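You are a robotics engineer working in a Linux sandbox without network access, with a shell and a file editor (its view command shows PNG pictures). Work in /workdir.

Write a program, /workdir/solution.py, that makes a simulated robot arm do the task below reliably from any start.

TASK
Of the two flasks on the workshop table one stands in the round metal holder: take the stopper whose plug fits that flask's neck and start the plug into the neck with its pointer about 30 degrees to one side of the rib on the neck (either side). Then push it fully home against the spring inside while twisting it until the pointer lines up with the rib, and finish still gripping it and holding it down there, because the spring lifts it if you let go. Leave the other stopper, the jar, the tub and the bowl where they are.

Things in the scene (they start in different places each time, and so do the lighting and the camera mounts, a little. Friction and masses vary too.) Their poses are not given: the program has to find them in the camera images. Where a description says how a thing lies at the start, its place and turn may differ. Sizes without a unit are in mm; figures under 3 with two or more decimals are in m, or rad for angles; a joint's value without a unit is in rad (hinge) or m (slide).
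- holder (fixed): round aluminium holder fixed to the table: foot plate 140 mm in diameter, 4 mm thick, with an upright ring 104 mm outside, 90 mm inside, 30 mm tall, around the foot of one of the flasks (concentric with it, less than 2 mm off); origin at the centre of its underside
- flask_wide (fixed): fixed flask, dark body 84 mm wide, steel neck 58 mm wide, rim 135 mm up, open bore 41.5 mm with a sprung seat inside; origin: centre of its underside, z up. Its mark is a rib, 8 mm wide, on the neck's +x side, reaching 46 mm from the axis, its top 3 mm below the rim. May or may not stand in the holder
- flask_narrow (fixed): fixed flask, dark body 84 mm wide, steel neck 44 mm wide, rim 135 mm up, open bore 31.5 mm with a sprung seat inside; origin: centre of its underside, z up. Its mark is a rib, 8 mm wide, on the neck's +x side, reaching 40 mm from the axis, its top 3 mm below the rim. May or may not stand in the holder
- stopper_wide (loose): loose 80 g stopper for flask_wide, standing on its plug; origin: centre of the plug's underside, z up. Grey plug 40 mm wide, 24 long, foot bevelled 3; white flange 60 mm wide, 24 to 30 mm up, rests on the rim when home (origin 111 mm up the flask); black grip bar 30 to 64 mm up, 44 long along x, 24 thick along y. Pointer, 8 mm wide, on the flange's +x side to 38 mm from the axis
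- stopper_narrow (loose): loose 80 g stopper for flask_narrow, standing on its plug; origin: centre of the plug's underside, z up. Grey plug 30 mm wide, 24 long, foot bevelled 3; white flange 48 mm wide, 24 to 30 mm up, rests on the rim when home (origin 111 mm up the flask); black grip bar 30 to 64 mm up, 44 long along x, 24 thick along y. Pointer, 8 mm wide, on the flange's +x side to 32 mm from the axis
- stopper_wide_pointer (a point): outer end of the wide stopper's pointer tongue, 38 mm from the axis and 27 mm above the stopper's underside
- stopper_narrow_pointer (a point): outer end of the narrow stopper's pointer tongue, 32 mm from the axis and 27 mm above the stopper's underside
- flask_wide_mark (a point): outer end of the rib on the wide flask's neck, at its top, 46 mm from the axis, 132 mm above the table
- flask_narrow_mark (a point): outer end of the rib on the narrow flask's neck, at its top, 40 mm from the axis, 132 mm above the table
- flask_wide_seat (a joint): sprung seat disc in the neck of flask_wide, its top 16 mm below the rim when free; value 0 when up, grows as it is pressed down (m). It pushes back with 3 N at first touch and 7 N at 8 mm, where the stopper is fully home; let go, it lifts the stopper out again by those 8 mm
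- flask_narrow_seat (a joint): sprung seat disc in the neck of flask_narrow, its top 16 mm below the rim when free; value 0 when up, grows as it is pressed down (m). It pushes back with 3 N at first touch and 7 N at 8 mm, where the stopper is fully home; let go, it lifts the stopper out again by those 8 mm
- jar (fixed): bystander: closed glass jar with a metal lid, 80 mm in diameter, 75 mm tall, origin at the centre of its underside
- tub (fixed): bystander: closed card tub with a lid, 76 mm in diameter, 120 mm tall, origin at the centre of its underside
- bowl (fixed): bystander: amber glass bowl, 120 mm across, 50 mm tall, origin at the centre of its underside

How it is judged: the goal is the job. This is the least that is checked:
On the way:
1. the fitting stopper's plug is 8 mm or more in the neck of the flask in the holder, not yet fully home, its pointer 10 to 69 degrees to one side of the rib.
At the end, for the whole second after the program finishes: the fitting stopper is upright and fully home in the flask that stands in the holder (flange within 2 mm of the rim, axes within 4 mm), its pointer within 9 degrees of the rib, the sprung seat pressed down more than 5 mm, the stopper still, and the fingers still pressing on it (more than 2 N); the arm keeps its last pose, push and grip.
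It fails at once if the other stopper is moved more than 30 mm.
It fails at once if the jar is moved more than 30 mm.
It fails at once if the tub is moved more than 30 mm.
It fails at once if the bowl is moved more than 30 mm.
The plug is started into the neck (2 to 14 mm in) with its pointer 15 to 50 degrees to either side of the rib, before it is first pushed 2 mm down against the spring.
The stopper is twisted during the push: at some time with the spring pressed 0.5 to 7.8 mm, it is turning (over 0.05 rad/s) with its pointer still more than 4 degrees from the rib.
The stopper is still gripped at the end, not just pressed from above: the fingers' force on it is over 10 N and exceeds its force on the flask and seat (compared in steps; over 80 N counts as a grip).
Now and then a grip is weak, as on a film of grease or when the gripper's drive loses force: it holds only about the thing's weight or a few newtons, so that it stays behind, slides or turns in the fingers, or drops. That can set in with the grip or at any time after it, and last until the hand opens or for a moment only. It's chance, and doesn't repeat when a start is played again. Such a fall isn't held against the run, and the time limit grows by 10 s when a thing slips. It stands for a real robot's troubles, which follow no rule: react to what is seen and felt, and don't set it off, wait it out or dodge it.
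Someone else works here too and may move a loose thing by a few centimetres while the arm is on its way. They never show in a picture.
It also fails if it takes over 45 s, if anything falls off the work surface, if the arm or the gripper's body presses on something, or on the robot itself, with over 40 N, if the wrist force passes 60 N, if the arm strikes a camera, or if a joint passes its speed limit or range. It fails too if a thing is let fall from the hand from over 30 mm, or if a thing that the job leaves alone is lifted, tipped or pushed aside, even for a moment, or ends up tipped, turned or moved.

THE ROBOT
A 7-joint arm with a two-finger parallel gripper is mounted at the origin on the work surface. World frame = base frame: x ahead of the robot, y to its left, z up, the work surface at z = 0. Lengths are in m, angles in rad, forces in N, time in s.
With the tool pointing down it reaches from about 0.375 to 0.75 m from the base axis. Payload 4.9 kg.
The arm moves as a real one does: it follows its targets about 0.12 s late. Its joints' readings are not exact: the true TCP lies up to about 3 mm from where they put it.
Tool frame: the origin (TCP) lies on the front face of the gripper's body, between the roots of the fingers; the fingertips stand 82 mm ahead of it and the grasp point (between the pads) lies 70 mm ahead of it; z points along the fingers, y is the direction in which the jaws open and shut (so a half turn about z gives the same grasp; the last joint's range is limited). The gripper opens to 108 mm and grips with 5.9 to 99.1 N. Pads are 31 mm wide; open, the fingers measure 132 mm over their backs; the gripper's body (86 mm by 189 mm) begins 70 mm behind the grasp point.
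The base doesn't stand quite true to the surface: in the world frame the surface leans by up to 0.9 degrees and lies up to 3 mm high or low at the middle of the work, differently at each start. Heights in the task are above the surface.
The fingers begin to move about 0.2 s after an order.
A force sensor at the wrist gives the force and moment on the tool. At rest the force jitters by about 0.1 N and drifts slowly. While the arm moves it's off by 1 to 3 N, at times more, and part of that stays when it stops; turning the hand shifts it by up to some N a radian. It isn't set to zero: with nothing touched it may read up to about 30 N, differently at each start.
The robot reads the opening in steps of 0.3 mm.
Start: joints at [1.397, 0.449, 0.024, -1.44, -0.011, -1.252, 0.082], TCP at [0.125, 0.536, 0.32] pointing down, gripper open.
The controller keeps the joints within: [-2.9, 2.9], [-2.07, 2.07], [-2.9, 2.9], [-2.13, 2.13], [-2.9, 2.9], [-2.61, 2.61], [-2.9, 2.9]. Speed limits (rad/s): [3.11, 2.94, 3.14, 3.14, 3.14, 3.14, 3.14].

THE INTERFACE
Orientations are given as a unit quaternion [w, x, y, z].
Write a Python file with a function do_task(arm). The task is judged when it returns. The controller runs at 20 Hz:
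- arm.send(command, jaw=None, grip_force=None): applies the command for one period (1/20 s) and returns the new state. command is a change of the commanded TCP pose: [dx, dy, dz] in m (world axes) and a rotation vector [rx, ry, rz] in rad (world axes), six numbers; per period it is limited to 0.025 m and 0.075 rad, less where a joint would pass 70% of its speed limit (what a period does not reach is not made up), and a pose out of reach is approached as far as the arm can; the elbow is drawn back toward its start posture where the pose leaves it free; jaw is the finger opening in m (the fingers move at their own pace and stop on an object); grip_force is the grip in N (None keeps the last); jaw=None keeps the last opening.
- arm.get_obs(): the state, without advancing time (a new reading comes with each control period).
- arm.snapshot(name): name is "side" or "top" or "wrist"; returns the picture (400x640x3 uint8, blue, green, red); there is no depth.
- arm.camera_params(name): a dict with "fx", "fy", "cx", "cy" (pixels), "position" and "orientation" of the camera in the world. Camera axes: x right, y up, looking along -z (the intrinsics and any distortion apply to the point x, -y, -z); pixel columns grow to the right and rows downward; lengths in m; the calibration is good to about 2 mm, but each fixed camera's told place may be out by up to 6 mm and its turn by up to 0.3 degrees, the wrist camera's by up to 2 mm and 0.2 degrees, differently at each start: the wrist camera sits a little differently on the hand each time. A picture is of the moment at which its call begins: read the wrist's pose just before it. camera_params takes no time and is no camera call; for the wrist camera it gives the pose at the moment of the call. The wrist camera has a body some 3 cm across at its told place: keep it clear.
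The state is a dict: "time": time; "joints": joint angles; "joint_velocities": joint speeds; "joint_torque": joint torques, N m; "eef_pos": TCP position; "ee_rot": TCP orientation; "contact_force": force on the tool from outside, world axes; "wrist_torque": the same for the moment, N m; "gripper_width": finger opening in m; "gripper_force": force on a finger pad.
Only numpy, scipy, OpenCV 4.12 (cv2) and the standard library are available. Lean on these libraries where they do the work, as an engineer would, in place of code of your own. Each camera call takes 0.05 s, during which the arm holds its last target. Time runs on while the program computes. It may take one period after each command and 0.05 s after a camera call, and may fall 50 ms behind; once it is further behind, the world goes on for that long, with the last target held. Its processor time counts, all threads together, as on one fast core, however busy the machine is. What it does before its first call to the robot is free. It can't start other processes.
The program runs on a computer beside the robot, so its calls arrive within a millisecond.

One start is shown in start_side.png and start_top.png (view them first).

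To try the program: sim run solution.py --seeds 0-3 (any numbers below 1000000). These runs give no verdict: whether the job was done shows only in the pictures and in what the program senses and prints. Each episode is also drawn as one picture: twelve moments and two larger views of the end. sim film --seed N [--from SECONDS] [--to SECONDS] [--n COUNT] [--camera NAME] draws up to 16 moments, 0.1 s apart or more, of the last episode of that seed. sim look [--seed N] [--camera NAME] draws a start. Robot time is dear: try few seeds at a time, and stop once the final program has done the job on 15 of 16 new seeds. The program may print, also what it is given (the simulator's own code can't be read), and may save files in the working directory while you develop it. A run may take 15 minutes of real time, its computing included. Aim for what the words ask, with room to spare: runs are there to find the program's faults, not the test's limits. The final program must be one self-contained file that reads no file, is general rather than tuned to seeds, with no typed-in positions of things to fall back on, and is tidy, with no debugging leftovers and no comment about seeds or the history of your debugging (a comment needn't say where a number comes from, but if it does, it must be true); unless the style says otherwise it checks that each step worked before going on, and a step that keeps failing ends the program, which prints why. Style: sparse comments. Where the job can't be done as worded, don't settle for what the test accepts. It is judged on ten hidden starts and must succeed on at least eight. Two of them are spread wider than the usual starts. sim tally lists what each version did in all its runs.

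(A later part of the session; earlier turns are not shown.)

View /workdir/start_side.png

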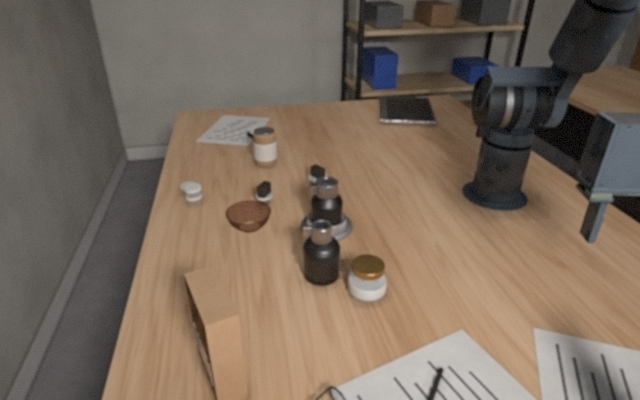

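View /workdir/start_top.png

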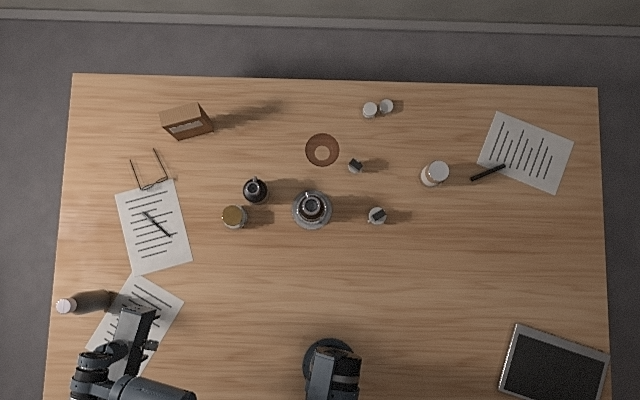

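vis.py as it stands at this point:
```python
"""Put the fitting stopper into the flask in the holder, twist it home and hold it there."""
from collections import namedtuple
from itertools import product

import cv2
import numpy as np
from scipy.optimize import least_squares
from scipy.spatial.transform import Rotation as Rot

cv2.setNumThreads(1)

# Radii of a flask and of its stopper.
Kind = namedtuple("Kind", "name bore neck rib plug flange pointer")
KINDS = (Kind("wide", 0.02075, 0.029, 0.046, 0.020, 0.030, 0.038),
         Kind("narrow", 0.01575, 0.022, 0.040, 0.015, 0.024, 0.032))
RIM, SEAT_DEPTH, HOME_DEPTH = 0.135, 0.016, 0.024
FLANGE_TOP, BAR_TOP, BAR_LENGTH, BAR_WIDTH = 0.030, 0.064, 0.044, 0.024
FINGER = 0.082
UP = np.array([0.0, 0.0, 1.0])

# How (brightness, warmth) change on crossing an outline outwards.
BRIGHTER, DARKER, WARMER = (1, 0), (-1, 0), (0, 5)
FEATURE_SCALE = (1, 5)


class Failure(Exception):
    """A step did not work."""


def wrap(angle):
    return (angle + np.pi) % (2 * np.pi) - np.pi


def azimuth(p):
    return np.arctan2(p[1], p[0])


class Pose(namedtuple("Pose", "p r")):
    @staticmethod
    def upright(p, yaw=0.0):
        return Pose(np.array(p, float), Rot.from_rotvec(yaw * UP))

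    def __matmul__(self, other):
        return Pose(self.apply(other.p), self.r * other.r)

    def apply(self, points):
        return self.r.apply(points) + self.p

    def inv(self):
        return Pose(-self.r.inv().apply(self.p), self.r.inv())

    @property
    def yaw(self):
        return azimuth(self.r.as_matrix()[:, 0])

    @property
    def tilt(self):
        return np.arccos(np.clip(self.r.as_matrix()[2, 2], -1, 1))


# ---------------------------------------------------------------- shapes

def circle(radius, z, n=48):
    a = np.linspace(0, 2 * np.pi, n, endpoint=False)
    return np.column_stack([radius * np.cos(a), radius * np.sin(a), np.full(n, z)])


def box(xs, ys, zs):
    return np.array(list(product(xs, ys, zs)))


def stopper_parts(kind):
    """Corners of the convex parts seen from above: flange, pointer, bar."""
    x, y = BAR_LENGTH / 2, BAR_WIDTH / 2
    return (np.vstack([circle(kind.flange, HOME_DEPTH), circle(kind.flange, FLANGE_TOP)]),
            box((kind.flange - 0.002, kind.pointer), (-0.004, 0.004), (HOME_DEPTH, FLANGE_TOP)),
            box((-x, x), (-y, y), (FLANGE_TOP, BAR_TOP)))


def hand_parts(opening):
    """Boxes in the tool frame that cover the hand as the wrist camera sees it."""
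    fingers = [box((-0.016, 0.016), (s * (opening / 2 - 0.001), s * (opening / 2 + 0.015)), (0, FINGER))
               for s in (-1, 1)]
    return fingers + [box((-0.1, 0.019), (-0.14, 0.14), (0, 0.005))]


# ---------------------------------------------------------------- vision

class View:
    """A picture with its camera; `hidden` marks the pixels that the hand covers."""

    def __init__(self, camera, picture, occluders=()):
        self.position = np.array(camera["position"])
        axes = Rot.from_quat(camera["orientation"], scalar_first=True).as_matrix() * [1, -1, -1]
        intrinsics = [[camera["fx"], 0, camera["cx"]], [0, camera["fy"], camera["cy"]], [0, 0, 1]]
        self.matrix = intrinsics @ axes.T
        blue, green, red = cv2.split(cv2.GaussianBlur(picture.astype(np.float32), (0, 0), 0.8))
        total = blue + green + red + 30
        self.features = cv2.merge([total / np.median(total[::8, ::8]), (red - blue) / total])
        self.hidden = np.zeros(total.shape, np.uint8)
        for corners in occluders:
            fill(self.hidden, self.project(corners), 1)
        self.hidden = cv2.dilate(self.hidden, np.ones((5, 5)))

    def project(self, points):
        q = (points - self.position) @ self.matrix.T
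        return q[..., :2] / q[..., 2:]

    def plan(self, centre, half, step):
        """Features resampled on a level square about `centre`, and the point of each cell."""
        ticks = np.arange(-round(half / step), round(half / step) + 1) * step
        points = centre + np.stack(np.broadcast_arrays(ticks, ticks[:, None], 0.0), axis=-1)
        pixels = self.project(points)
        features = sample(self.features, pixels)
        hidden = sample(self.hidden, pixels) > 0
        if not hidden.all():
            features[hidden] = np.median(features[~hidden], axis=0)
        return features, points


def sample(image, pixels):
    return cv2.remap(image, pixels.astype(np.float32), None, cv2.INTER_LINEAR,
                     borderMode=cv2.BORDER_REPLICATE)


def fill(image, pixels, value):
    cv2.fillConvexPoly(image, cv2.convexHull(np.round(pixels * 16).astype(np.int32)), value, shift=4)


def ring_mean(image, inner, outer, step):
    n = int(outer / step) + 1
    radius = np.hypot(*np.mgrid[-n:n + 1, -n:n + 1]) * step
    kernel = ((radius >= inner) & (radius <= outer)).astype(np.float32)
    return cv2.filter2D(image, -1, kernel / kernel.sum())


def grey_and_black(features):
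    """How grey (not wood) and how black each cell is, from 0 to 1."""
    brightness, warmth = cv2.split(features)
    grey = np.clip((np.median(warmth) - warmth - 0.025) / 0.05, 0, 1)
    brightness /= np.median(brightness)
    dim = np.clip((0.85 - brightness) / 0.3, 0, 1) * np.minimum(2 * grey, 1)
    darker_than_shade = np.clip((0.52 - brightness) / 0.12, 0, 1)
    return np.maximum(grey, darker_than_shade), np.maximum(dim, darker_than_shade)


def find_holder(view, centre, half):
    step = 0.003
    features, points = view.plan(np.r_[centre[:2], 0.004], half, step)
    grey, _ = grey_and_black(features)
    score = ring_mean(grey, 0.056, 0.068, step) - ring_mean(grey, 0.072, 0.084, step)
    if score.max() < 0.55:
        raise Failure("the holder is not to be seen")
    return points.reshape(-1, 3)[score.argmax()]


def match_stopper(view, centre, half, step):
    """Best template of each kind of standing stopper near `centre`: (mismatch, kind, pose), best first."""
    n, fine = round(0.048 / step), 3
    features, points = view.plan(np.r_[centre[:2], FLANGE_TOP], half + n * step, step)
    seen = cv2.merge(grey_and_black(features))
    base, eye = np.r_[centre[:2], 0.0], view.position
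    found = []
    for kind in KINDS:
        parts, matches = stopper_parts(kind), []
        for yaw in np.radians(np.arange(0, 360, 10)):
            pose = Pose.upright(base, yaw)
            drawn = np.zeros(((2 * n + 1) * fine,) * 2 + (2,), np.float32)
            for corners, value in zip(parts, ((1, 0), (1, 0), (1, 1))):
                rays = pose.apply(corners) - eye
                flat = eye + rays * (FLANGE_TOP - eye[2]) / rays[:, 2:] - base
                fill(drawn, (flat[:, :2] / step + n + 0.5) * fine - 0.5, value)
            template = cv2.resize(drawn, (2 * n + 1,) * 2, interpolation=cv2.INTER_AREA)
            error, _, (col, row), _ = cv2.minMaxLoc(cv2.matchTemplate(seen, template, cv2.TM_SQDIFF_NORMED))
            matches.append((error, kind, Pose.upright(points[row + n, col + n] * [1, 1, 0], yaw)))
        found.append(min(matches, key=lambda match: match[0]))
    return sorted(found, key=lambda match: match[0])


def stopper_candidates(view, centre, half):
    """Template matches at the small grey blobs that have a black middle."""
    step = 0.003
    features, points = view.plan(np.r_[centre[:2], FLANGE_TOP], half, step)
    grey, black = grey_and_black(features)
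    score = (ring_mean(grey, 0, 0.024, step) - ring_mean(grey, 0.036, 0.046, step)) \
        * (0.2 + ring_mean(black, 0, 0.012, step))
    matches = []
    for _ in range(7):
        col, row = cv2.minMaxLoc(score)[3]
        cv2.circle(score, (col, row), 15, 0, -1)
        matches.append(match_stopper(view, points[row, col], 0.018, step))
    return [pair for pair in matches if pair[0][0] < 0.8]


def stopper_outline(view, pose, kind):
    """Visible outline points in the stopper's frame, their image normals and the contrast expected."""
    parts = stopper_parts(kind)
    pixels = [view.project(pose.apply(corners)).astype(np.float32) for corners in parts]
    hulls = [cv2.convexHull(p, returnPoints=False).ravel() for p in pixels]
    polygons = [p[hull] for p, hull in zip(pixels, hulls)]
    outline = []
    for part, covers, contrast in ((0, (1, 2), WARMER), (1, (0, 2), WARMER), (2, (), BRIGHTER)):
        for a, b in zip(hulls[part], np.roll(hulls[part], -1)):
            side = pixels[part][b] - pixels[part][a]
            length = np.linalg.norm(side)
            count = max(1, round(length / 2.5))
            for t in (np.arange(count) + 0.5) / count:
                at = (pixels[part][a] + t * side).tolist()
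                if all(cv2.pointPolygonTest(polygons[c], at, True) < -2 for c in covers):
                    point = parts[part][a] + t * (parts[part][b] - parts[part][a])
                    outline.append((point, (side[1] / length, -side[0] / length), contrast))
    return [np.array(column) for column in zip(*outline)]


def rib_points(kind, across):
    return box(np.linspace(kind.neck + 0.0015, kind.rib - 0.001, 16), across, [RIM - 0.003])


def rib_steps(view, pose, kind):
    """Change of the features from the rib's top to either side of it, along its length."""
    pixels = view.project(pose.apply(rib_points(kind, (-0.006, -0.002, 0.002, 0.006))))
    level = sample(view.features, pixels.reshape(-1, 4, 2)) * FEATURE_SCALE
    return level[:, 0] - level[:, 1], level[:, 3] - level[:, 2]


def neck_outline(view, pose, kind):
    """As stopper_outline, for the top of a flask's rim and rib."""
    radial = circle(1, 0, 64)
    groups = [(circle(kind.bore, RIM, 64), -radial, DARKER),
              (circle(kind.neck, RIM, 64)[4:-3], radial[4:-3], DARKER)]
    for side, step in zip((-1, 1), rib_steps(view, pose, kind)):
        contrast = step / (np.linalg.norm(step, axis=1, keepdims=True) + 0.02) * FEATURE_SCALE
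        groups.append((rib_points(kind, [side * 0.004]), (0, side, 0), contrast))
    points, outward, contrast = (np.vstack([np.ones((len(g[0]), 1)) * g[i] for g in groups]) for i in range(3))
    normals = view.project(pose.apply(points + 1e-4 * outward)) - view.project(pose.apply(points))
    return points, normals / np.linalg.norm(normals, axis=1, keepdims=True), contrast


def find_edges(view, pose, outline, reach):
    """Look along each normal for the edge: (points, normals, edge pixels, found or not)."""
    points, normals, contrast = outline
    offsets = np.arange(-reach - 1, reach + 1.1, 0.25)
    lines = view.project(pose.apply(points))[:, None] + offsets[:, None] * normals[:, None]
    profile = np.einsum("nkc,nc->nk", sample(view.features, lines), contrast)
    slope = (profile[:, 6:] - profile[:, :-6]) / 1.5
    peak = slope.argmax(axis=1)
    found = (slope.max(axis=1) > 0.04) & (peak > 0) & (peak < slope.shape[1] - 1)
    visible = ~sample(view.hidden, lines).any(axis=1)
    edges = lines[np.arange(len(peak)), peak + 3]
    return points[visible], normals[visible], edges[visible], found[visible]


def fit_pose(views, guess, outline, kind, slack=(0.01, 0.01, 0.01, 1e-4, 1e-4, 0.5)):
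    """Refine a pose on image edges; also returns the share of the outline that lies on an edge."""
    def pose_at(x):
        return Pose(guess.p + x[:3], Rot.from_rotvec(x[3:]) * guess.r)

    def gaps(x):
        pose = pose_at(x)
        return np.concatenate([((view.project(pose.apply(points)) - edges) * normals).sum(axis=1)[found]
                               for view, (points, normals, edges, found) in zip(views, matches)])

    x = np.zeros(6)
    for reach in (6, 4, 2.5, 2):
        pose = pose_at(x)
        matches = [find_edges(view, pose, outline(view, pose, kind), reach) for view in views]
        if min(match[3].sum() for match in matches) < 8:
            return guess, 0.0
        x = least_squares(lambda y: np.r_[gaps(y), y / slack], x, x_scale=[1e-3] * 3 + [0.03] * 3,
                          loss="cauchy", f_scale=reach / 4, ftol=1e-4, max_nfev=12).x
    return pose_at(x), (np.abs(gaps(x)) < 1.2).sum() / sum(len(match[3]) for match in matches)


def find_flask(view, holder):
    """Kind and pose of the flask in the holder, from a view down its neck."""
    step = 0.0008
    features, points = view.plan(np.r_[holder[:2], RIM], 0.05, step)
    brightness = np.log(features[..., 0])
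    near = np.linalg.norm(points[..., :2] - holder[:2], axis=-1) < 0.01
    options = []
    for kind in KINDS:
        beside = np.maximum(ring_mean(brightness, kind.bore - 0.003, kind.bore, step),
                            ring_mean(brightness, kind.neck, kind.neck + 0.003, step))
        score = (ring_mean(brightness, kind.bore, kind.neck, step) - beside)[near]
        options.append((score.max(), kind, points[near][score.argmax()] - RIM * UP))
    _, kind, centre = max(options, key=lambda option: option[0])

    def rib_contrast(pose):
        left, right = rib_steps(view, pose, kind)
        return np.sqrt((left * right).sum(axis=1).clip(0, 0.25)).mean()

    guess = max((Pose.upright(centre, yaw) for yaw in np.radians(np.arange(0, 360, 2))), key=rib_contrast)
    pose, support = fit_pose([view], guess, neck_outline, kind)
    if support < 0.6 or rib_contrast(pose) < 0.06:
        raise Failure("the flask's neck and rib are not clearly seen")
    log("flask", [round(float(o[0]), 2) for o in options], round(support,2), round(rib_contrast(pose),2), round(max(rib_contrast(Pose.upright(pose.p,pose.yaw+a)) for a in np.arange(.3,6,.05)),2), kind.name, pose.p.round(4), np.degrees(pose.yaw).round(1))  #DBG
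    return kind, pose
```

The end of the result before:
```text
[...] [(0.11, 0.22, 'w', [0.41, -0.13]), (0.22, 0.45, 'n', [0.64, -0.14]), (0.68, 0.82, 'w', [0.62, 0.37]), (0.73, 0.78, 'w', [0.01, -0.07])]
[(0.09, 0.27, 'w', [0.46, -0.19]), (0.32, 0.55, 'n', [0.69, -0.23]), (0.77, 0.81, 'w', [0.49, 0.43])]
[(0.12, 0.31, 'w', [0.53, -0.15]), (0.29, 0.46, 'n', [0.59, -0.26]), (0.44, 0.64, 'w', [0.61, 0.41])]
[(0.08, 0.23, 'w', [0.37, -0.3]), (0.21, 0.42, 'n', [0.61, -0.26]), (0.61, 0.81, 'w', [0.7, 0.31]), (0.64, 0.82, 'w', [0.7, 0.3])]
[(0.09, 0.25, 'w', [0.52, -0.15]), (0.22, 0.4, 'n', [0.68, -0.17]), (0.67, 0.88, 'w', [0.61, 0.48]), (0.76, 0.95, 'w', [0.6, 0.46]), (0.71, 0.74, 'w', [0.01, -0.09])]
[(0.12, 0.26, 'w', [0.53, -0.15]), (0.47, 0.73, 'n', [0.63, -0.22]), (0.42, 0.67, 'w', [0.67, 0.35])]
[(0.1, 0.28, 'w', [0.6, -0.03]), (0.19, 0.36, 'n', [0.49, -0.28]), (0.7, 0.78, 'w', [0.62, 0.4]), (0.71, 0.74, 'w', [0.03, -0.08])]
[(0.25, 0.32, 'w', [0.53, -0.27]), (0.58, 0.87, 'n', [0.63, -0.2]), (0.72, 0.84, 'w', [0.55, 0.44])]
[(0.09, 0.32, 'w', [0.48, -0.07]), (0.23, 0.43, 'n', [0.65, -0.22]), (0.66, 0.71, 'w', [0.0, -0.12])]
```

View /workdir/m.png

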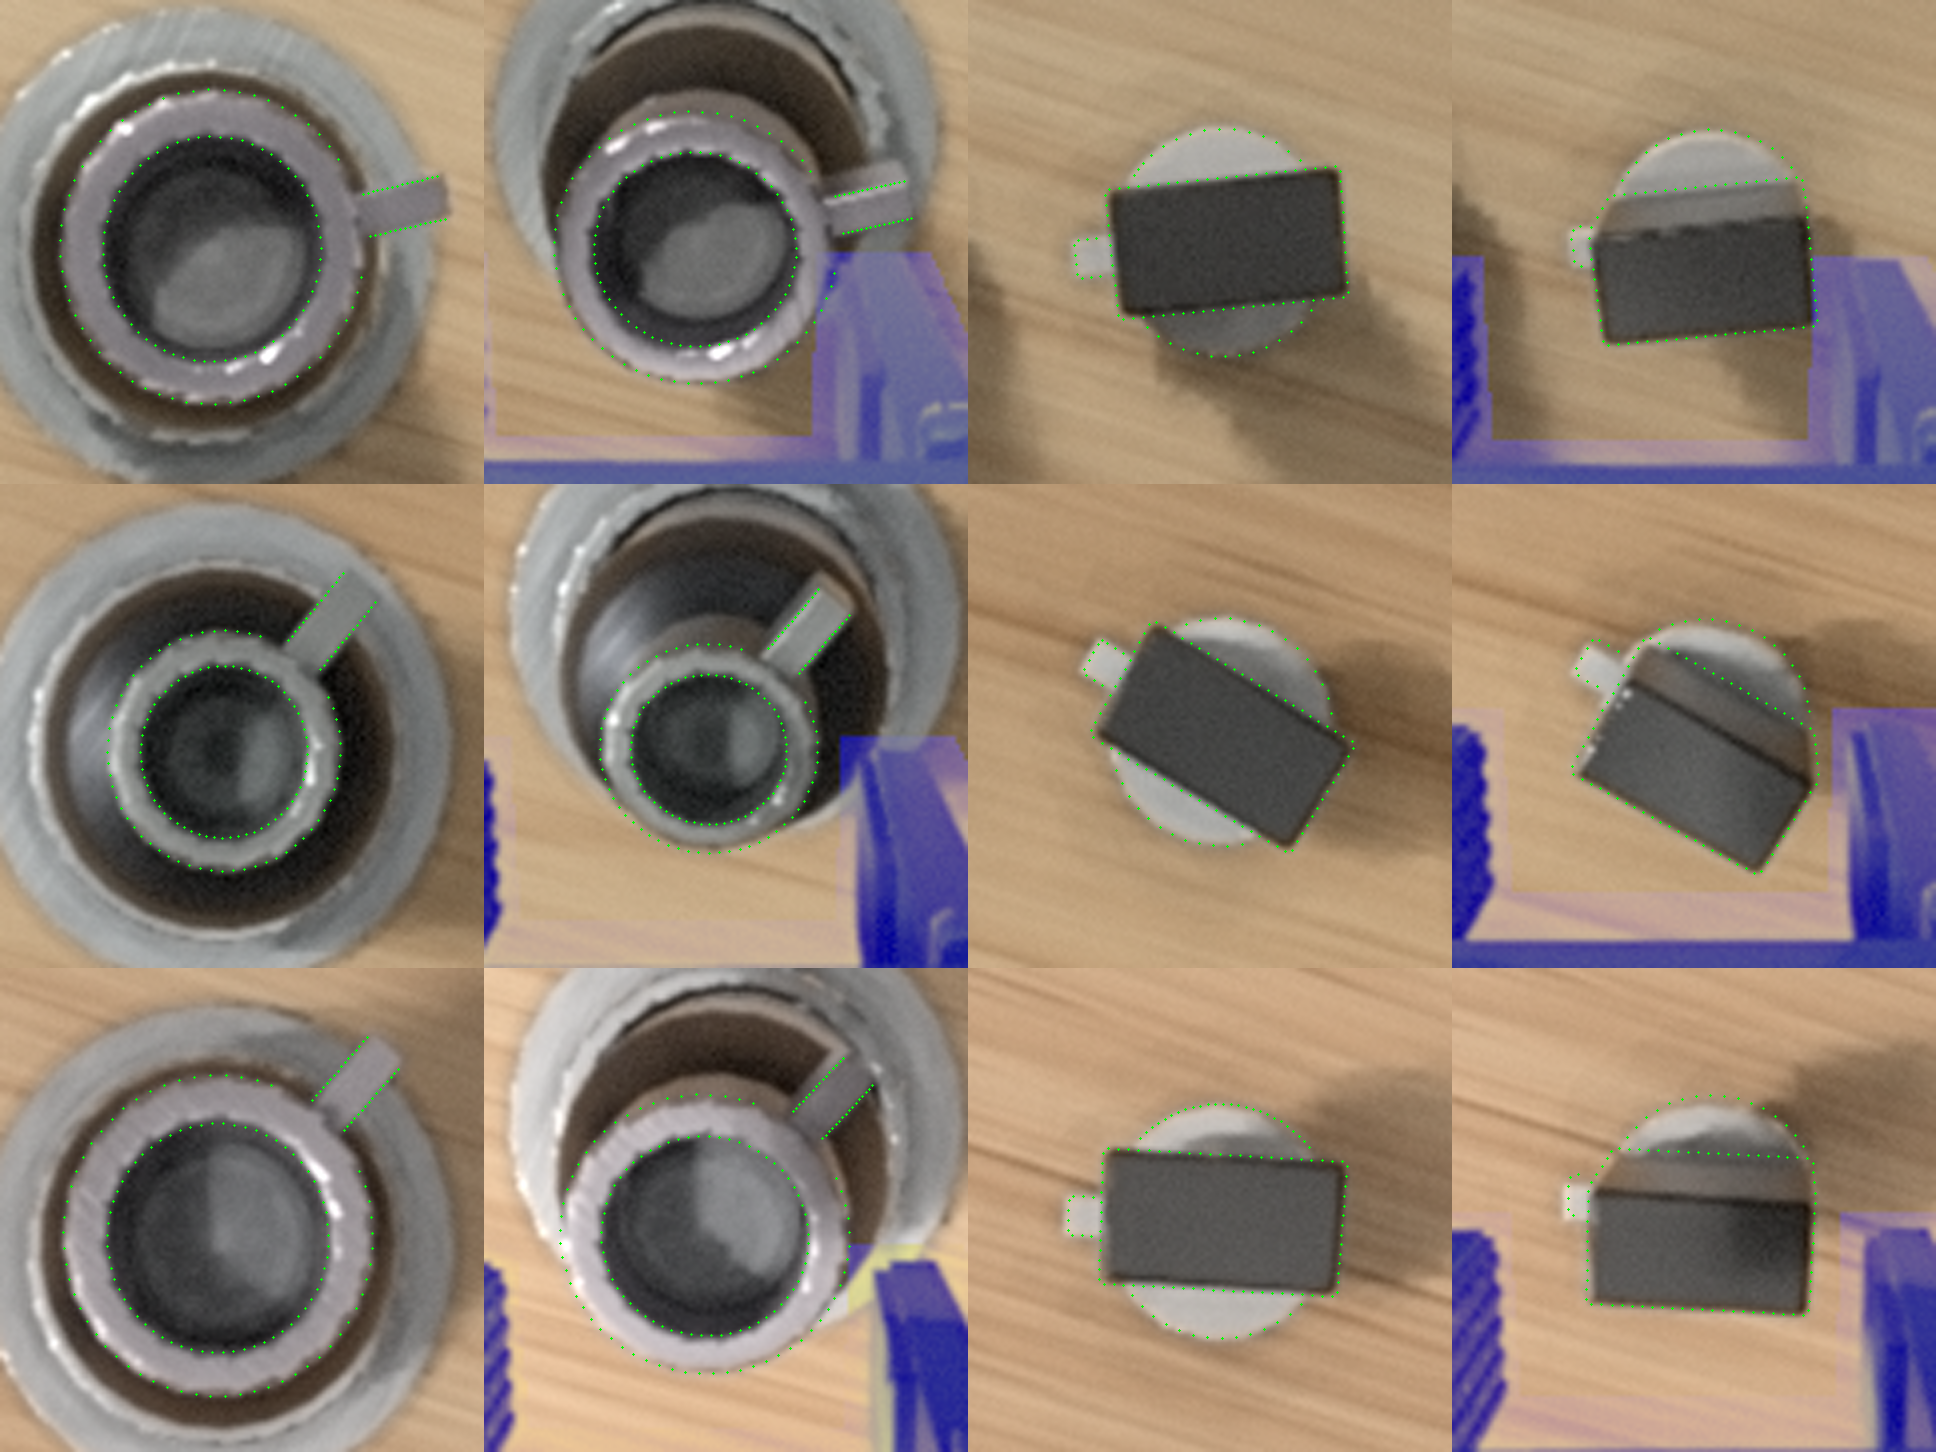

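```bash
cd /workdir; python3 - <<'E'
s=open('vis.py').read()
def rep(a,b):
    global s
    assert s.count(a)==1,a
    s=s.replace(a,b)
rep("np.vstack([circle(kind.flange, HOME_DEPTH), circle(kind.flange, FLANGE_TOP)])","circle(kind.flange, FLANGE_TOP, 72)")
rep("(-0.004, 0.004), (HOME_DEPTH, FLANGE_TOP))","(-0.004, 0.004), [FLANGE_TOP])")
rep("def circle(radius, z, n=48)","def circle(radius, z, n)")
rep("slack=(0.01, 0.01, 0.01, 1e-4, 1e-4, 0.5)","slack=UPRIGHT")
rep("FEATURE_SCALE = (1, 5)\n","""FEATURE_SCALE = (1, 5)

# How freely a fit may shift along and turn about the world's x, y and z.
UPRIGHT = (0.01, 0.01, 0.01, 1e-4, 1e-4, 0.5)
KNOWN_HEIGHT = (0.01, 0.01, 1e-5, 1e-4, 1e-4, 0.5)
""")
open('vis.py','w').write(s)
E
python3 t1.py | grep -E "^(hi|lo|over|   both)"
cat > ctl.py <<'E'


def tall_things(view, flask, stoppers):
    """Table points that may be taken up by something as high as the gripper's body."""
    step = 0.005
    features, points = view.plan(np.r_[WORK_CENTRE, TUB_HEIGHT], WORK_HALF, step)
    mask = (grey_and_black(features)[0] > 0.5).astype(np.uint8)
    mask = cv2.morphologyEx(mask, cv2.MORPH_OPEN, np.ones((5, 5))) > 0
    for centre, radius in [(flask.p, 0.08)] + [(p + FLANGE_TOP * UP, 0.045) for p in stoppers]:
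        ray = centre - view.position
        seen_at = view.position + ray * (TUB_HEIGHT - view.position[2]) / ray[2]
        mask &= np.linalg.norm(points - seen_at, axis=-1) > radius
    return np.vstack([points[mask], flask.apply(circle(0.046, RIM, 24))])


# ---------------------------------------------------------------- robot

class Robot:
    """The arm with its tool pointing down, commanded by position and yaw."""

    def __init__(self, arm):
        self.arm = arm
        self.state = arm.get_obs()
        self.target, self.yaw = self.tool.p, self.tool.yaw
        self.camera_offset = self.tool.inv().apply(arm.camera_params("wrist")["position"])
        self.bias = np.array(self.state["contact_force"])

    @property
    def tool(self):
        return Pose(np.array(self.state["eef_pos"]), Rot.from_quat(self.state["ee_rot"], scalar_first=True))

    @property
    def force(self):
        return self.state["contact_force"] - self.bias

    def step(self, shift=(0, 0, 0), turn=0.0, jaw=None, grip_force=None):
        self.state = self.arm.send(np.r_[shift, 0, 0, turn], jaw, grip_force)
        self.target = self.target + shift
        self.yaw += turn
        LOG.append((sys._getframe(1).f_code.co_name, self.state, self.target, self.yaw, self.force))  #DBG

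    def wait(self, periods):
        """Hold still; returns the mean force."""
        forces = []
        for _ in range(periods):
            self.step()
            forces.append(self.force)
        return np.mean(forces, axis=0)

    def tare(self):
        self.bias = self.bias + self.wait(3)

    def move(self, goal, yaw=None, speed=0.42, watch=None, settle=True):
        """Swing about the base to the goal, calling `watch` after each period."""
        start = np.array([np.hypot(*self.target[:2]), azimuth(self.target), self.target[2], self.yaw])
        yaw = self.yaw if yaw is None else azimuth(goal) + wrap(yaw - azimuth(goal))
        end = np.array([np.hypot(*goal[:2]), azimuth(goal), goal[2], yaw])
        turn = max(abs(yaw - self.yaw), abs(yaw - self.yaw - end[1] + start[1]) * 0.7)
        duration = np.pi / 2 * max(np.linalg.norm(goal - self.target) / speed, turn / 1.45) + 0.2
        for share in (1 - np.cos(np.linspace(0, np.pi, int(duration / DT) + 2)[1:])) / 2:
            radius, angle, z, heading = start + share * (end - start)
            self.step([radius * np.cos(angle), radius * np.sin(angle), z] - self.target, heading - self.yaw)
            if watch:
                watch()
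        if settle:
            self.wait(5)
            if np.linalg.norm(self.tool.p - goal) > 0.006 or abs(wrap(self.tool.yaw - yaw)) > 0.04:
                self.wait(5)
                self.target, self.yaw = self.tool.p, yaw + wrap(self.tool.yaw - yaw)
                log("NOT REACHED", goal, self.tool.p, yaw, self.yaw, self.state["joints"])  #DBG

    def rise(self, z, **options):
        if self.target[2] < z - 0.002:
            self.move(np.r_[self.target[:2], z], **options)

    def set_jaw(self, opening):
        self.step(jaw=opening, grip_force=GRIP_FORCE)
        self.wait(4)
        widths = []
        while len(widths) < 4 or (np.ptp(widths[-3:]) > 0.0004 and len(widths) < 50):
            self.step()
            widths.append(self.state["gripper_width"])

    def view(self, name="wrist"):
        self.state = self.arm.get_obs()
        hand = [self.tool.apply(part) for part in hand_parts(self.state["gripper_width"])]
        camera = self.arm.camera_params(name)
        picture = self.arm.snapshot(name)
        PICS.append((sys._getframe(1).f_code.co_name, camera, picture, self.state))  #DBG
        return View(camera, picture, hand if name == "wrist" else ())

    def look_down(self, point, z, yaw, watch=None):
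        """View from the wrist camera, as nearly straight above the point as the arm's reach allows."""
        goal = (point - pointing_down(yaw).apply(self.camera_offset))[:2]
        goal *= np.clip(np.hypot(*goal), *REACH) / np.hypot(*goal)
        yaw = azimuth(goal) + np.clip(wrap(yaw - azimuth(goal)), -WRIST_RANGE, WRIST_RANGE)
        self.move(np.r_[goal, z], yaw, watch=watch)
        return self.view()


def pointing_down(yaw):
    return Rot.from_euler("xz", [np.pi, yaw])


# ---------------------------------------------------------------- the job

class Job:
    def __init__(self, arm):
        self.robot = Robot(arm)
        self.kind = self.flask = self.obstacles = None
        self.places = []        # where the stopper may be, likeliest first
        self.held = None        # the stopper's pose in the tool frame
        self.span = BAR_WIDTH   # size of the bar between the pads
        self.in_neck = False

    @property
    def stopper(self):
        return self.robot.tool @ self.held

    @property
    def depth(self):
        return self.flask.p[2] + RIM - self.stopper.p[2]

    def tool_for(self, depth, twist):
        """Tool position and yaw that put the held plug `depth` into the neck, `twist` from the rib."""
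        yaw = self.flask.yaw + twist + self.held.yaw
        return self.flask.p + (RIM - depth) * UP - pointing_down(yaw).apply(self.held.p), yaw

    def survey(self):
        robot = self.robot
        top = robot.view("top")
        holder = find_holder(top, WORK_CENTRE, WORK_HALF)
        for turn in (0.0, 0.6, -0.6):
            view = robot.look_down(holder, LOOK_HEIGHT, azimuth(holder) + turn)
            try:
                holder = find_holder(view, holder, 0.13)
                self.kind, self.flask = find_flask(view, holder)
                break
            except Failure as failure:
                print(f"looking again: {failure}")
        else:
            raise Failure("the flask in the holder could not be measured")
        self.list_places(top)

    def list_places(self, top):
        pairs = [pair for pair in stopper_candidates(top, WORK_CENTRE, WORK_HALF)
                 if REACH[0] - 0.08 < np.hypot(*pair[0][2].p[:2]) < REACH[1] + 0.08
                 and np.linalg.norm(pair[0][2].p - self.flask.p) > 0.07]

        def unlikeness(pair):
            return sum(error * (2 if kind is self.kind else -1) for error, kind, _ in pair)

        self.places = [pair[0][2].p for pair in sorted(pairs, key=unlikeness)[:3]]
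        self.obstacles = tall_things(top, self.flask, self.places[:1] + [p[0][2].p for p in pairs if p[0][0] < 0.35])
        log("places", [(round(unlikeness(p), 2), p[0][2].p.round(3)[:2].tolist()) for p in sorted(pairs, key=unlikeness)])  #DBG

    def see_stopper(self, view, near, half):
        error, kind, pose = match_stopper(view, near, half, 0.0015)[0]
        pose, support = fit_pose([view], pose, stopper_outline, kind)
        log("see", kind.name, round(error, 2), round(support, 2), pose.p.round(4), np.degrees(pose.yaw).round(1))  #DBG
        return pose if kind is self.kind and error < 0.6 and support > 0.6 else None

    def choose_grasp(self, stopper):
        """Tool yaw from the pointer, and fingertip height on the stopper, within the wrist's range and clear."""
        options = []
        for offset, cost in ((0.0, 0), (np.pi / 2, 1), (-np.pi / 2, 1), (np.pi, 2)):
            wrist = (abs(wrap(stopper.yaw + offset - azimuth(stopper.p))),
                     abs(wrap(self.flask.yaw + offset - azimuth(self.flask.p))))
            if max(wrist) < WRIST_RANGE:
                local = Pose.upright(stopper.p, stopper.yaw + offset).inv().apply(self.obstacles)
                clearance = (np.abs(local[:, :2]) - BODY_HALF).max(axis=1).min()
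                lack = max(0.0, 0.015 - clearance)
                options.append((cost + 0.1 * sum(wrist) + 500 * lack, offset, HIGH_GRIP if lack else DEEP_GRIP))
        return min(options)[1:]

    def locate(self):
        """Measure the standing stopper from straight above, the hand turned as for the grasp."""
        for place in self.places:
            yaw = azimuth(place)
            for _ in range(4):
                view = self.robot.look_down(place, LOOK_HEIGHT, yaw)
                stopper = self.see_stopper(view, place, 0.03) or self.see_stopper(view, place, 0.075)
                if stopper is None:
                    break
                offset, height = self.choose_grasp(stopper)
                if abs(wrap(stopper.yaw + offset - yaw)) < 0.2 and np.hypot(*(stopper.p - place)[:2]) < 0.015:
                    self.places = [stopper.p]
                    return view, stopper, offset, height
                place, yaw = stopper.p, stopper.yaw + offset
        self.places = []
        raise Failure("the fitting stopper is not to be seen standing on the table")

    def pick(self):
        robot = self.robot
        above, stopper, offset, height = self.locate()
        self.span = BAR_LENGTH if abs(np.sin(offset)) > 0.5 else BAR_WIDTH
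        robot.step(jaw=self.span + JAW_ROOM)
        robot.move(np.r_[stopper.p[:2], LOOK_HEIGHT], stopper.yaw + offset, settle=False)
        robot.tare()
        robot.move(np.r_[stopper.p[:2], BAR_TOP + FINGER + 0.016], speed=0.3, watch=self.check_free)
        view = robot.view()
        again, support = fit_pose([view], stopper, stopper_outline, self.kind, KNOWN_HEIGHT)
        log("again", (again.p - stopper.p).round(4), np.degrees(again.yaw).round(1), round(support, 2), offset, height)  #DBG
        if support < 0.5 or np.linalg.norm(again.p - stopper.p) > 0.005:
            raise Failure("the stopper has been moved")
        stopper, _ = fit_pose([above, view], stopper, stopper_outline, self.kind)
        log("both", stopper.p.round(4), np.degrees(stopper.yaw).round(1))  #DBG
        self.places = [stopper.p]
        robot.tare()
        robot.move(stopper.p + (height + FINGER) * UP, stopper.yaw + offset, 0.08, self.check_free)
        self.grip(stopper)
        robot.move(robot.target + 0.015 * UP, speed=0.1, watch=self.check_grip)
        self.check_held()

    def grip(self, stopper):
        robot = self.robot
        robot.set_jaw(0.0)
        self.held = robot.tool.inv() @ stopper
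        log("grip", robot.state["gripper_width"], robot.state["gripper_force"], robot.force.round(1), self.held.p.round(4))  #DBG
        self.check_grip()
        seen, support = fit_pose([robot.view()], stopper, stopper_outline, self.kind, KNOWN_HEIGHT)
        self.held = robot.tool.inv() @ seen
        log("held", self.held.p.round(4), np.degrees(self.held.yaw).round(1), round(support, 2))  #DBG

    def check_free(self):
        if np.linalg.norm(self.robot.force) > 10:
            raise Failure("the hand met something on its way")

    def check_grip(self):
        state = self.robot.state
        if abs(state["gripper_width"] - self.span) > 0.003:
            raise Failure("the stopper's bar is not between the pads")

    def check_held(self):
        view = self.robot.view()
        seen, support = fit_pose([view], self.stopper, stopper_outline, self.kind, KNOWN_HEIGHT)
        log("check_held", (self.robot.tool.inv() @ seen).p.round(4), np.degrees((self.robot.tool.inv() @ seen).yaw).round(1), round(support, 2), (self.robot.tool.inv() @ fit_pose([view], seen, stopper_outline, self.kind)[0]).p.round(4), self.robot.force.round(1), round(self.robot.state["gripper_force"], 1))  #DBG
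        if support < 0.4 or np.linalg.norm(seen.p - self.stopper.p) > 0.002:
            raise Failure("the stopper has slipped in the fingers")

    def carry(self):
        robot = self.robot
        goal, yaw = self.tool_for(0.0, 0.0)
        self.twist = -np.copysign(START_TWIST, wrap(yaw - azimuth(goal)))
        goal, yaw = self.tool_for(-0.025, self.twist)
        robot.rise(goal[2], speed=0.3, watch=self.check_grip, settle=False)
        view = robot.look_down(self.flask.p, goal[2], yaw, self.check_grip)
        self.check_held()
        flask, support = fit_pose([view], self.flask, neck_outline, self.kind, KNOWN_HEIGHT)
        log("flask2", flask.p.round(4), np.degrees(flask.yaw).round(1), round(support, 2))  #DBG
        if support > 0.6:
            self.flask = flask
        robot.move(*self.tool_for(-0.015, self.twist), speed=0.2, watch=self.check_grip)

    def comply(self, descent, turn=0.0):
        """One period downwards, giving way to sideways forces."""
        side = self.robot.force[:2]
        size = np.linalg.norm(side)
        self.robot.step(np.r_[side / (size + 1e-9) * np.clip((size - 1.5) * 3e-5, 0, 3e-4), -descent], turn)
        self.check_grip()

    def start_plug(self):
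        """Lower the plug into the neck until it meets the seat."""
        robot = self.robot
        goal, _ = self.tool_for(0.0, self.twist)
        while self.depth < -0.007:
            robot.step(np.r_[0.15 * (goal - robot.tool.p)[:2], -0.001])
        robot.tare()
        while robot.force[2] < 2.0 and self.depth < SEAT_DEPTH + 0.004:
            self.comply(0.0007 if self.depth < 0.010 else 0.0003)
        log("touch", round(self.depth, 4), robot.force.round(1), (self.stopper.p - self.flask.p).round(4))  #DBG
        if self.depth < 0.009:
            raise Failure("the plug caught on the rim")
        self.in_neck = True

    def push_and_twist(self):
        robot = self.robot
        turn = wrap(self.flask.yaw - self.stopper.yaw)
        for share in np.diff((1 - np.cos(np.linspace(0, np.pi, 25))) / 2):
            self.comply(0.00025 if robot.force[2] < HOLD_FORCE else 0.0, share * turn)
        while robot.force[2] < HOLD_FORCE and self.depth < HOME_DEPTH + 0.008:
            self.comply(0.00015)
        robot.wait(20)
        log("home", round(self.depth, 4), robot.force.round(1), (self.stopper.p - self.flask.p).round(4), robot.state["gripper_force"])  #DBG
        self.check_held()

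    def run(self):
        self.survey()
        self.pick()
        self.carry()
        self.start_plug()
        self.push_and_twist()


def do_task(arm):
    global ARM; ARM = arm  #DBG
    try:
        Job(arm).run()
    except Failure as failure:
        print(f"giving up: {failure}")
    finally:  #DBG
        name = "data/r_%d.pkl" % (PICS[0][2].astype(int).sum() % 100000); log(name); pickle.dump((PICS, LOG), open(name, "wb"))  #DBG
import sys, pickle  #DBG
PICS, LOG = [], []  #DBG
np.set_printoptions(suppress=True)  #DBG
def log(*a): print("%5.2f" % ARM.get_obs()["time"], *a)  #DBG
E
python3 - <<'E'
s=open('vis.py').read()
s=s.replace("FINGER = 0.082\n","""TUB_HEIGHT = 0.120

DT = 0.05
FINGER = 0.082
BODY_HALF = (0.043, 0.095)
REACH = (0.375, 0.73)
WRIST_RANGE = 2.65
WORK_CENTRE, WORK_HALF = np.array([np.mean(REACH), 0.0]), 0.55

LOOK_HEIGHT = 0.245
DEEP_GRIP, HIGH_GRIP = 0.036, 0.048
JAW_ROOM = 0.028
GRIP_FORCE, HOLD_FORCE = 45.0, 13.0
START_TWIST = np.radians(30)

""")
open('dev.py','w').write(s+open('ctl.py').read())
E
sim run dev.py --seeds 5-7
```

```text
hi wide 0.06 0.25 [ 0.5287 -0.0339  0.0014] -152.1 0.95 0.15
lo wide 0.07 0.23 [ 0.5288 -0.0334 -0.0012] -151.3 0.9 0.16
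over wide 0.12 0.25 [ 0.5297 -0.0331 -0.0001] -155.2 0.69 0.15
   both [ 0.5289 -0.0336 -0.0029] -151.70136222045542 0.8794326241134752
hi narrow 0.09 0.32 [ 0.5527 -0.1303 -0.008 ] 113.0 1.0 0.15
lo narrow 0.12 0.32 [ 0.5529 -0.1299 -0.0083] 113.1 0.89 0.15
over narrow 0.2 0.37 [ 0.5524 -0.1298 -0.0059] 112.8 0.75 0.16
   both [ 0.5528 -0.1297 -0.0052] 113.01460957225402 0.9014084507042254
hi wide 0.05 0.27 [ 0.4695 -0.0736  0.0025] 110.5 0.96 0.14
lo wide 0.07 0.25 [ 0.4698 -0.0731  0.0005] 110.4 0.87 0.15
over wide 0.11 0.25 [ 0.4695 -0.0738 -0.0024] 111.6 0.8 0.15
   both [ 0.4697 -0.0735 -0.002 ] 111.12253057131687 0.8450184501845018
hi narrow 0.06 0.26 [ 0.615  -0.2286 -0.0006] 76.6 0.94 0.15
lo narrow 0.06 0.25 [ 0.6152 -0.2286 -0.0045] 76.5 0.94 0.15
over narrow 0.11 0.23 [ 0.6149 -0.2284 -0.0028] 76.5 0.75 0.15
   both [ 0.6153 -0.2283 -0.002 ] 76.46630820386865 0.8258928571428571
hi wide 0.06 0.27 [ 0.5883 -0.0435  0.0056] 105.3 0.98 0.16
lo wide 0.06 0.25 [ 0.5886 -0.0432  0.0039] 105.5 0.96 0.16
over wide 0.1 0.2 [ 0.588  -0.0435 -0.0001] 105.4 0.7 0.17
   both [ 0.5888 -0.0434  0.0023] 105.45982944901124 0.8284671532846716
hi narrow 0.07 0.26 [ 0.5199 -0.1845  0.0003] 104.0 0.91 0.15
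lo narrow 0.06 0.25 [ 0.5202 -0.1841  0.0002] 104.0 0.88 0.15
over narrow 0.13 0.28 [ 0.5187 -0.1841 -0.0017] 104.4 0.76 0.16
   both [ 0.52  -0.184  0.002] 104.11598935423915 0.8245614035087719
seed 5: ran (23.25 s, 0.45 s of it while the program computed)
  peaks (forces smoothed over 0.04 s; joint_speed as a share of its limit): {'wrist_N': 14.96, 'joint_speed': 0.4}
  printed:
     2.50 flask [0.51, 0.15] 0.96 0.29 0.07 wide [ 0.5556  0.1629 -0.001 ] -60.0
     2.83 places [(-0.01, [0.526, -0.03]), (0.58, [0.568, 0.357]), (0.62, [0.546, -0.123])]
     4.08 see wide 0.06 0.95 [ 0.5281 -0.0342 -0.0002] -151.2
     7.45 see wide 0.05 0.93 [ 0.5241 -0.0317  0.0008] -151.6
     9.10 again [-0.0006  0.0001 -0.    ] -151.7 0.75 0.0 0.036
     9.10 both [ 0.5241 -0.0317 -0.0012] -151.9
    11.20 grip 0.023697999999999997 44.99662220478058 [ 0.1 -0.1 -0.2] [0.     0.0001 0.1184]
    11.25 held [0.0006 0.0023 0.1184] -0.6 0.57
    12.00 check_held [-0.0011  0.0021  0.1184] -0.0 0.55 [0.0031 0.0017 0.1025] [-0.3 -0.1 -1.3] 45.0
    15.85 check_held [-0.0001  0.0004  0.1184] 1.6 0.77 [0.0017 0.0015 0.1085] [ 3.2  1.7 -1.1] 45.0
    15.85 flask2 [ 0.5544  0.1614 -0.001 ] -60.3 0.91
    19.15 touch 0.0134 [ 0.7 -2.1  3.3] [ 0.0001 -0.0004  0.1216]
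    21.90 home 0.0214 [-3.1 -2.9 15.3] [-0.0014 -0.0004  0.1136] 44.998494386672974
    21.95 check_held [0.0005 0.0014 0.1184] -1.8 0.52 [-0.0009  0.0003  0.1289] [-3.1 -2.9 15.3] 45.0
    21.95 data/r_61576.pkl
seed 6: ran (22.39 s, 0.44 s of it while the program computed)
  peaks (forces smoothed over 0.04 s; joint_speed as a share of its limit): {'wrist_N': 13.09, 'joint_speed': 0.49}
  printed:
     2.50 flask [0.57, 0.13] 0.93 0.32 0.07 wide [0.5988 0.2156 0.0031] -24.9
     2.81 places [(0.11, [0.586, -0.042]), (0.46, [0.612, 0.435]), (0.97, [0.516, -0.18])]
     4.28 see wide 0.05 0.96 [ 0.5877 -0.0432  0.0054] 105.5
     6.94 see wide 0.07 0.98 [ 0.5894 -0.0422  0.0052] 105.9
     8.59 again [-0.0002  0.0014 -0.    ] 104.3 0.7 0.0 0.036
     8.59 both [ 0.5895 -0.0421  0.0033] 104.6
    10.59 grip 0.023986999999999998 44.87713158130646 [-0.5 -0.1  0.7] [ 0.     -0.0001  0.118 ]
    10.64 held [0.0013 0.0013 0.118 ] -1.1 0.66
    11.39 check_held [0.0012 0.0013 0.118 ] -0.9 0.69 [0.0034 0.0025 0.1054] [ 0.2 -0.1 -1.2] 44.9
    14.89 check_held [-0.0003  0.0003  0.118 ] 0.9 0.7 [-0.0016 -0.0005  0.1243] [ 3.5 -3.7 -1.4] 44.9
    14.89 flask2 [0.5983 0.2153 0.0031] -25.1 1.0
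    18.39 touch 0.0149 [2.2 0.5 3.6] [ 0.0004 -0.0001  0.1201]
    21.04 home 0.0228 [-0.5 -1.6 14.5] [-0.0001 -0.0009  0.1122] 44.8528128862381
    21.09 check_held [0.001  0.0012 0.118 ] 1.2 0.42 [0.0048 0.0037 0.0978] [-0.5 -1.6 14.5] 44.9
    21.09 data/r_2383.pkl
seed 7: ran (18.32 s, 0.42 s of it while the program computed)
  peaks (forces smoothed over 0.04 s; joint_speed as a share of its limit): {'wrist_N': 5.18, 'joint_speed': 0.52}
  printed:
     2.75 flask [0.1, 0.78] 0.94 0.3 0.1 narrow [0.5563 0.0679 0.002 ] -22.6
     3.06 places [(0.05, [0.616, -0.225]), (0.41, [0.468, -0.075]), (1.09, [0.718, 0.279]), (1.13, [0.702, 0.27])]
     4.67 see narrow 0.06 0.96 [ 0.6146 -0.2286 -0.0039] 76.6
     7.08 see narrow 0.06 0.92 [ 0.6155 -0.2285 -0.0011] 76.0
     8.72 again [-0.0001 -0.0003 -0.    ] 74.8 0.7 0.0 0.036
     8.72 both [ 0.6154 -0.2288 -0.0017] 75.5
    10.82 grip 0.023697999999999997 44.981626868247986 [-0.2  0.2  0.1] [-0.    -0.     0.118]
    10.88 held [-0.0002  0.0013  0.118 ] -0.5 0.59
    11.62 check_held [-0.0002  0.0008  0.118 ] -0.7 0.59 [0.0085 0.0035 0.084 ] [-0.   0.  -1.2] 45.0
    14.47 check_held [0.0005 0.0024 0.118 ] -5.2 0.76 [0.0011 0.0031 0.116 ] [-0.3 -2.1 -1.1] 45.0
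    14.47 flask2 [0.5562 0.0676 0.002 ] -22.6 0.97
    17.02 touch 0.0056 [-1.5 -1.5  2.1] [-0.0003 -0.0005  0.1294]
    giving up: the plug caught on the rim
    17.02 data/r_74715.pkl
seed 5 drawn, picture: /workdir/pics/film_7_5.png
seed 6 drawn, picture: /workdir/pics/film_7_6.png
seed 7 drawn, picture: /workdir/pics/film_7_7.png
3 run
```

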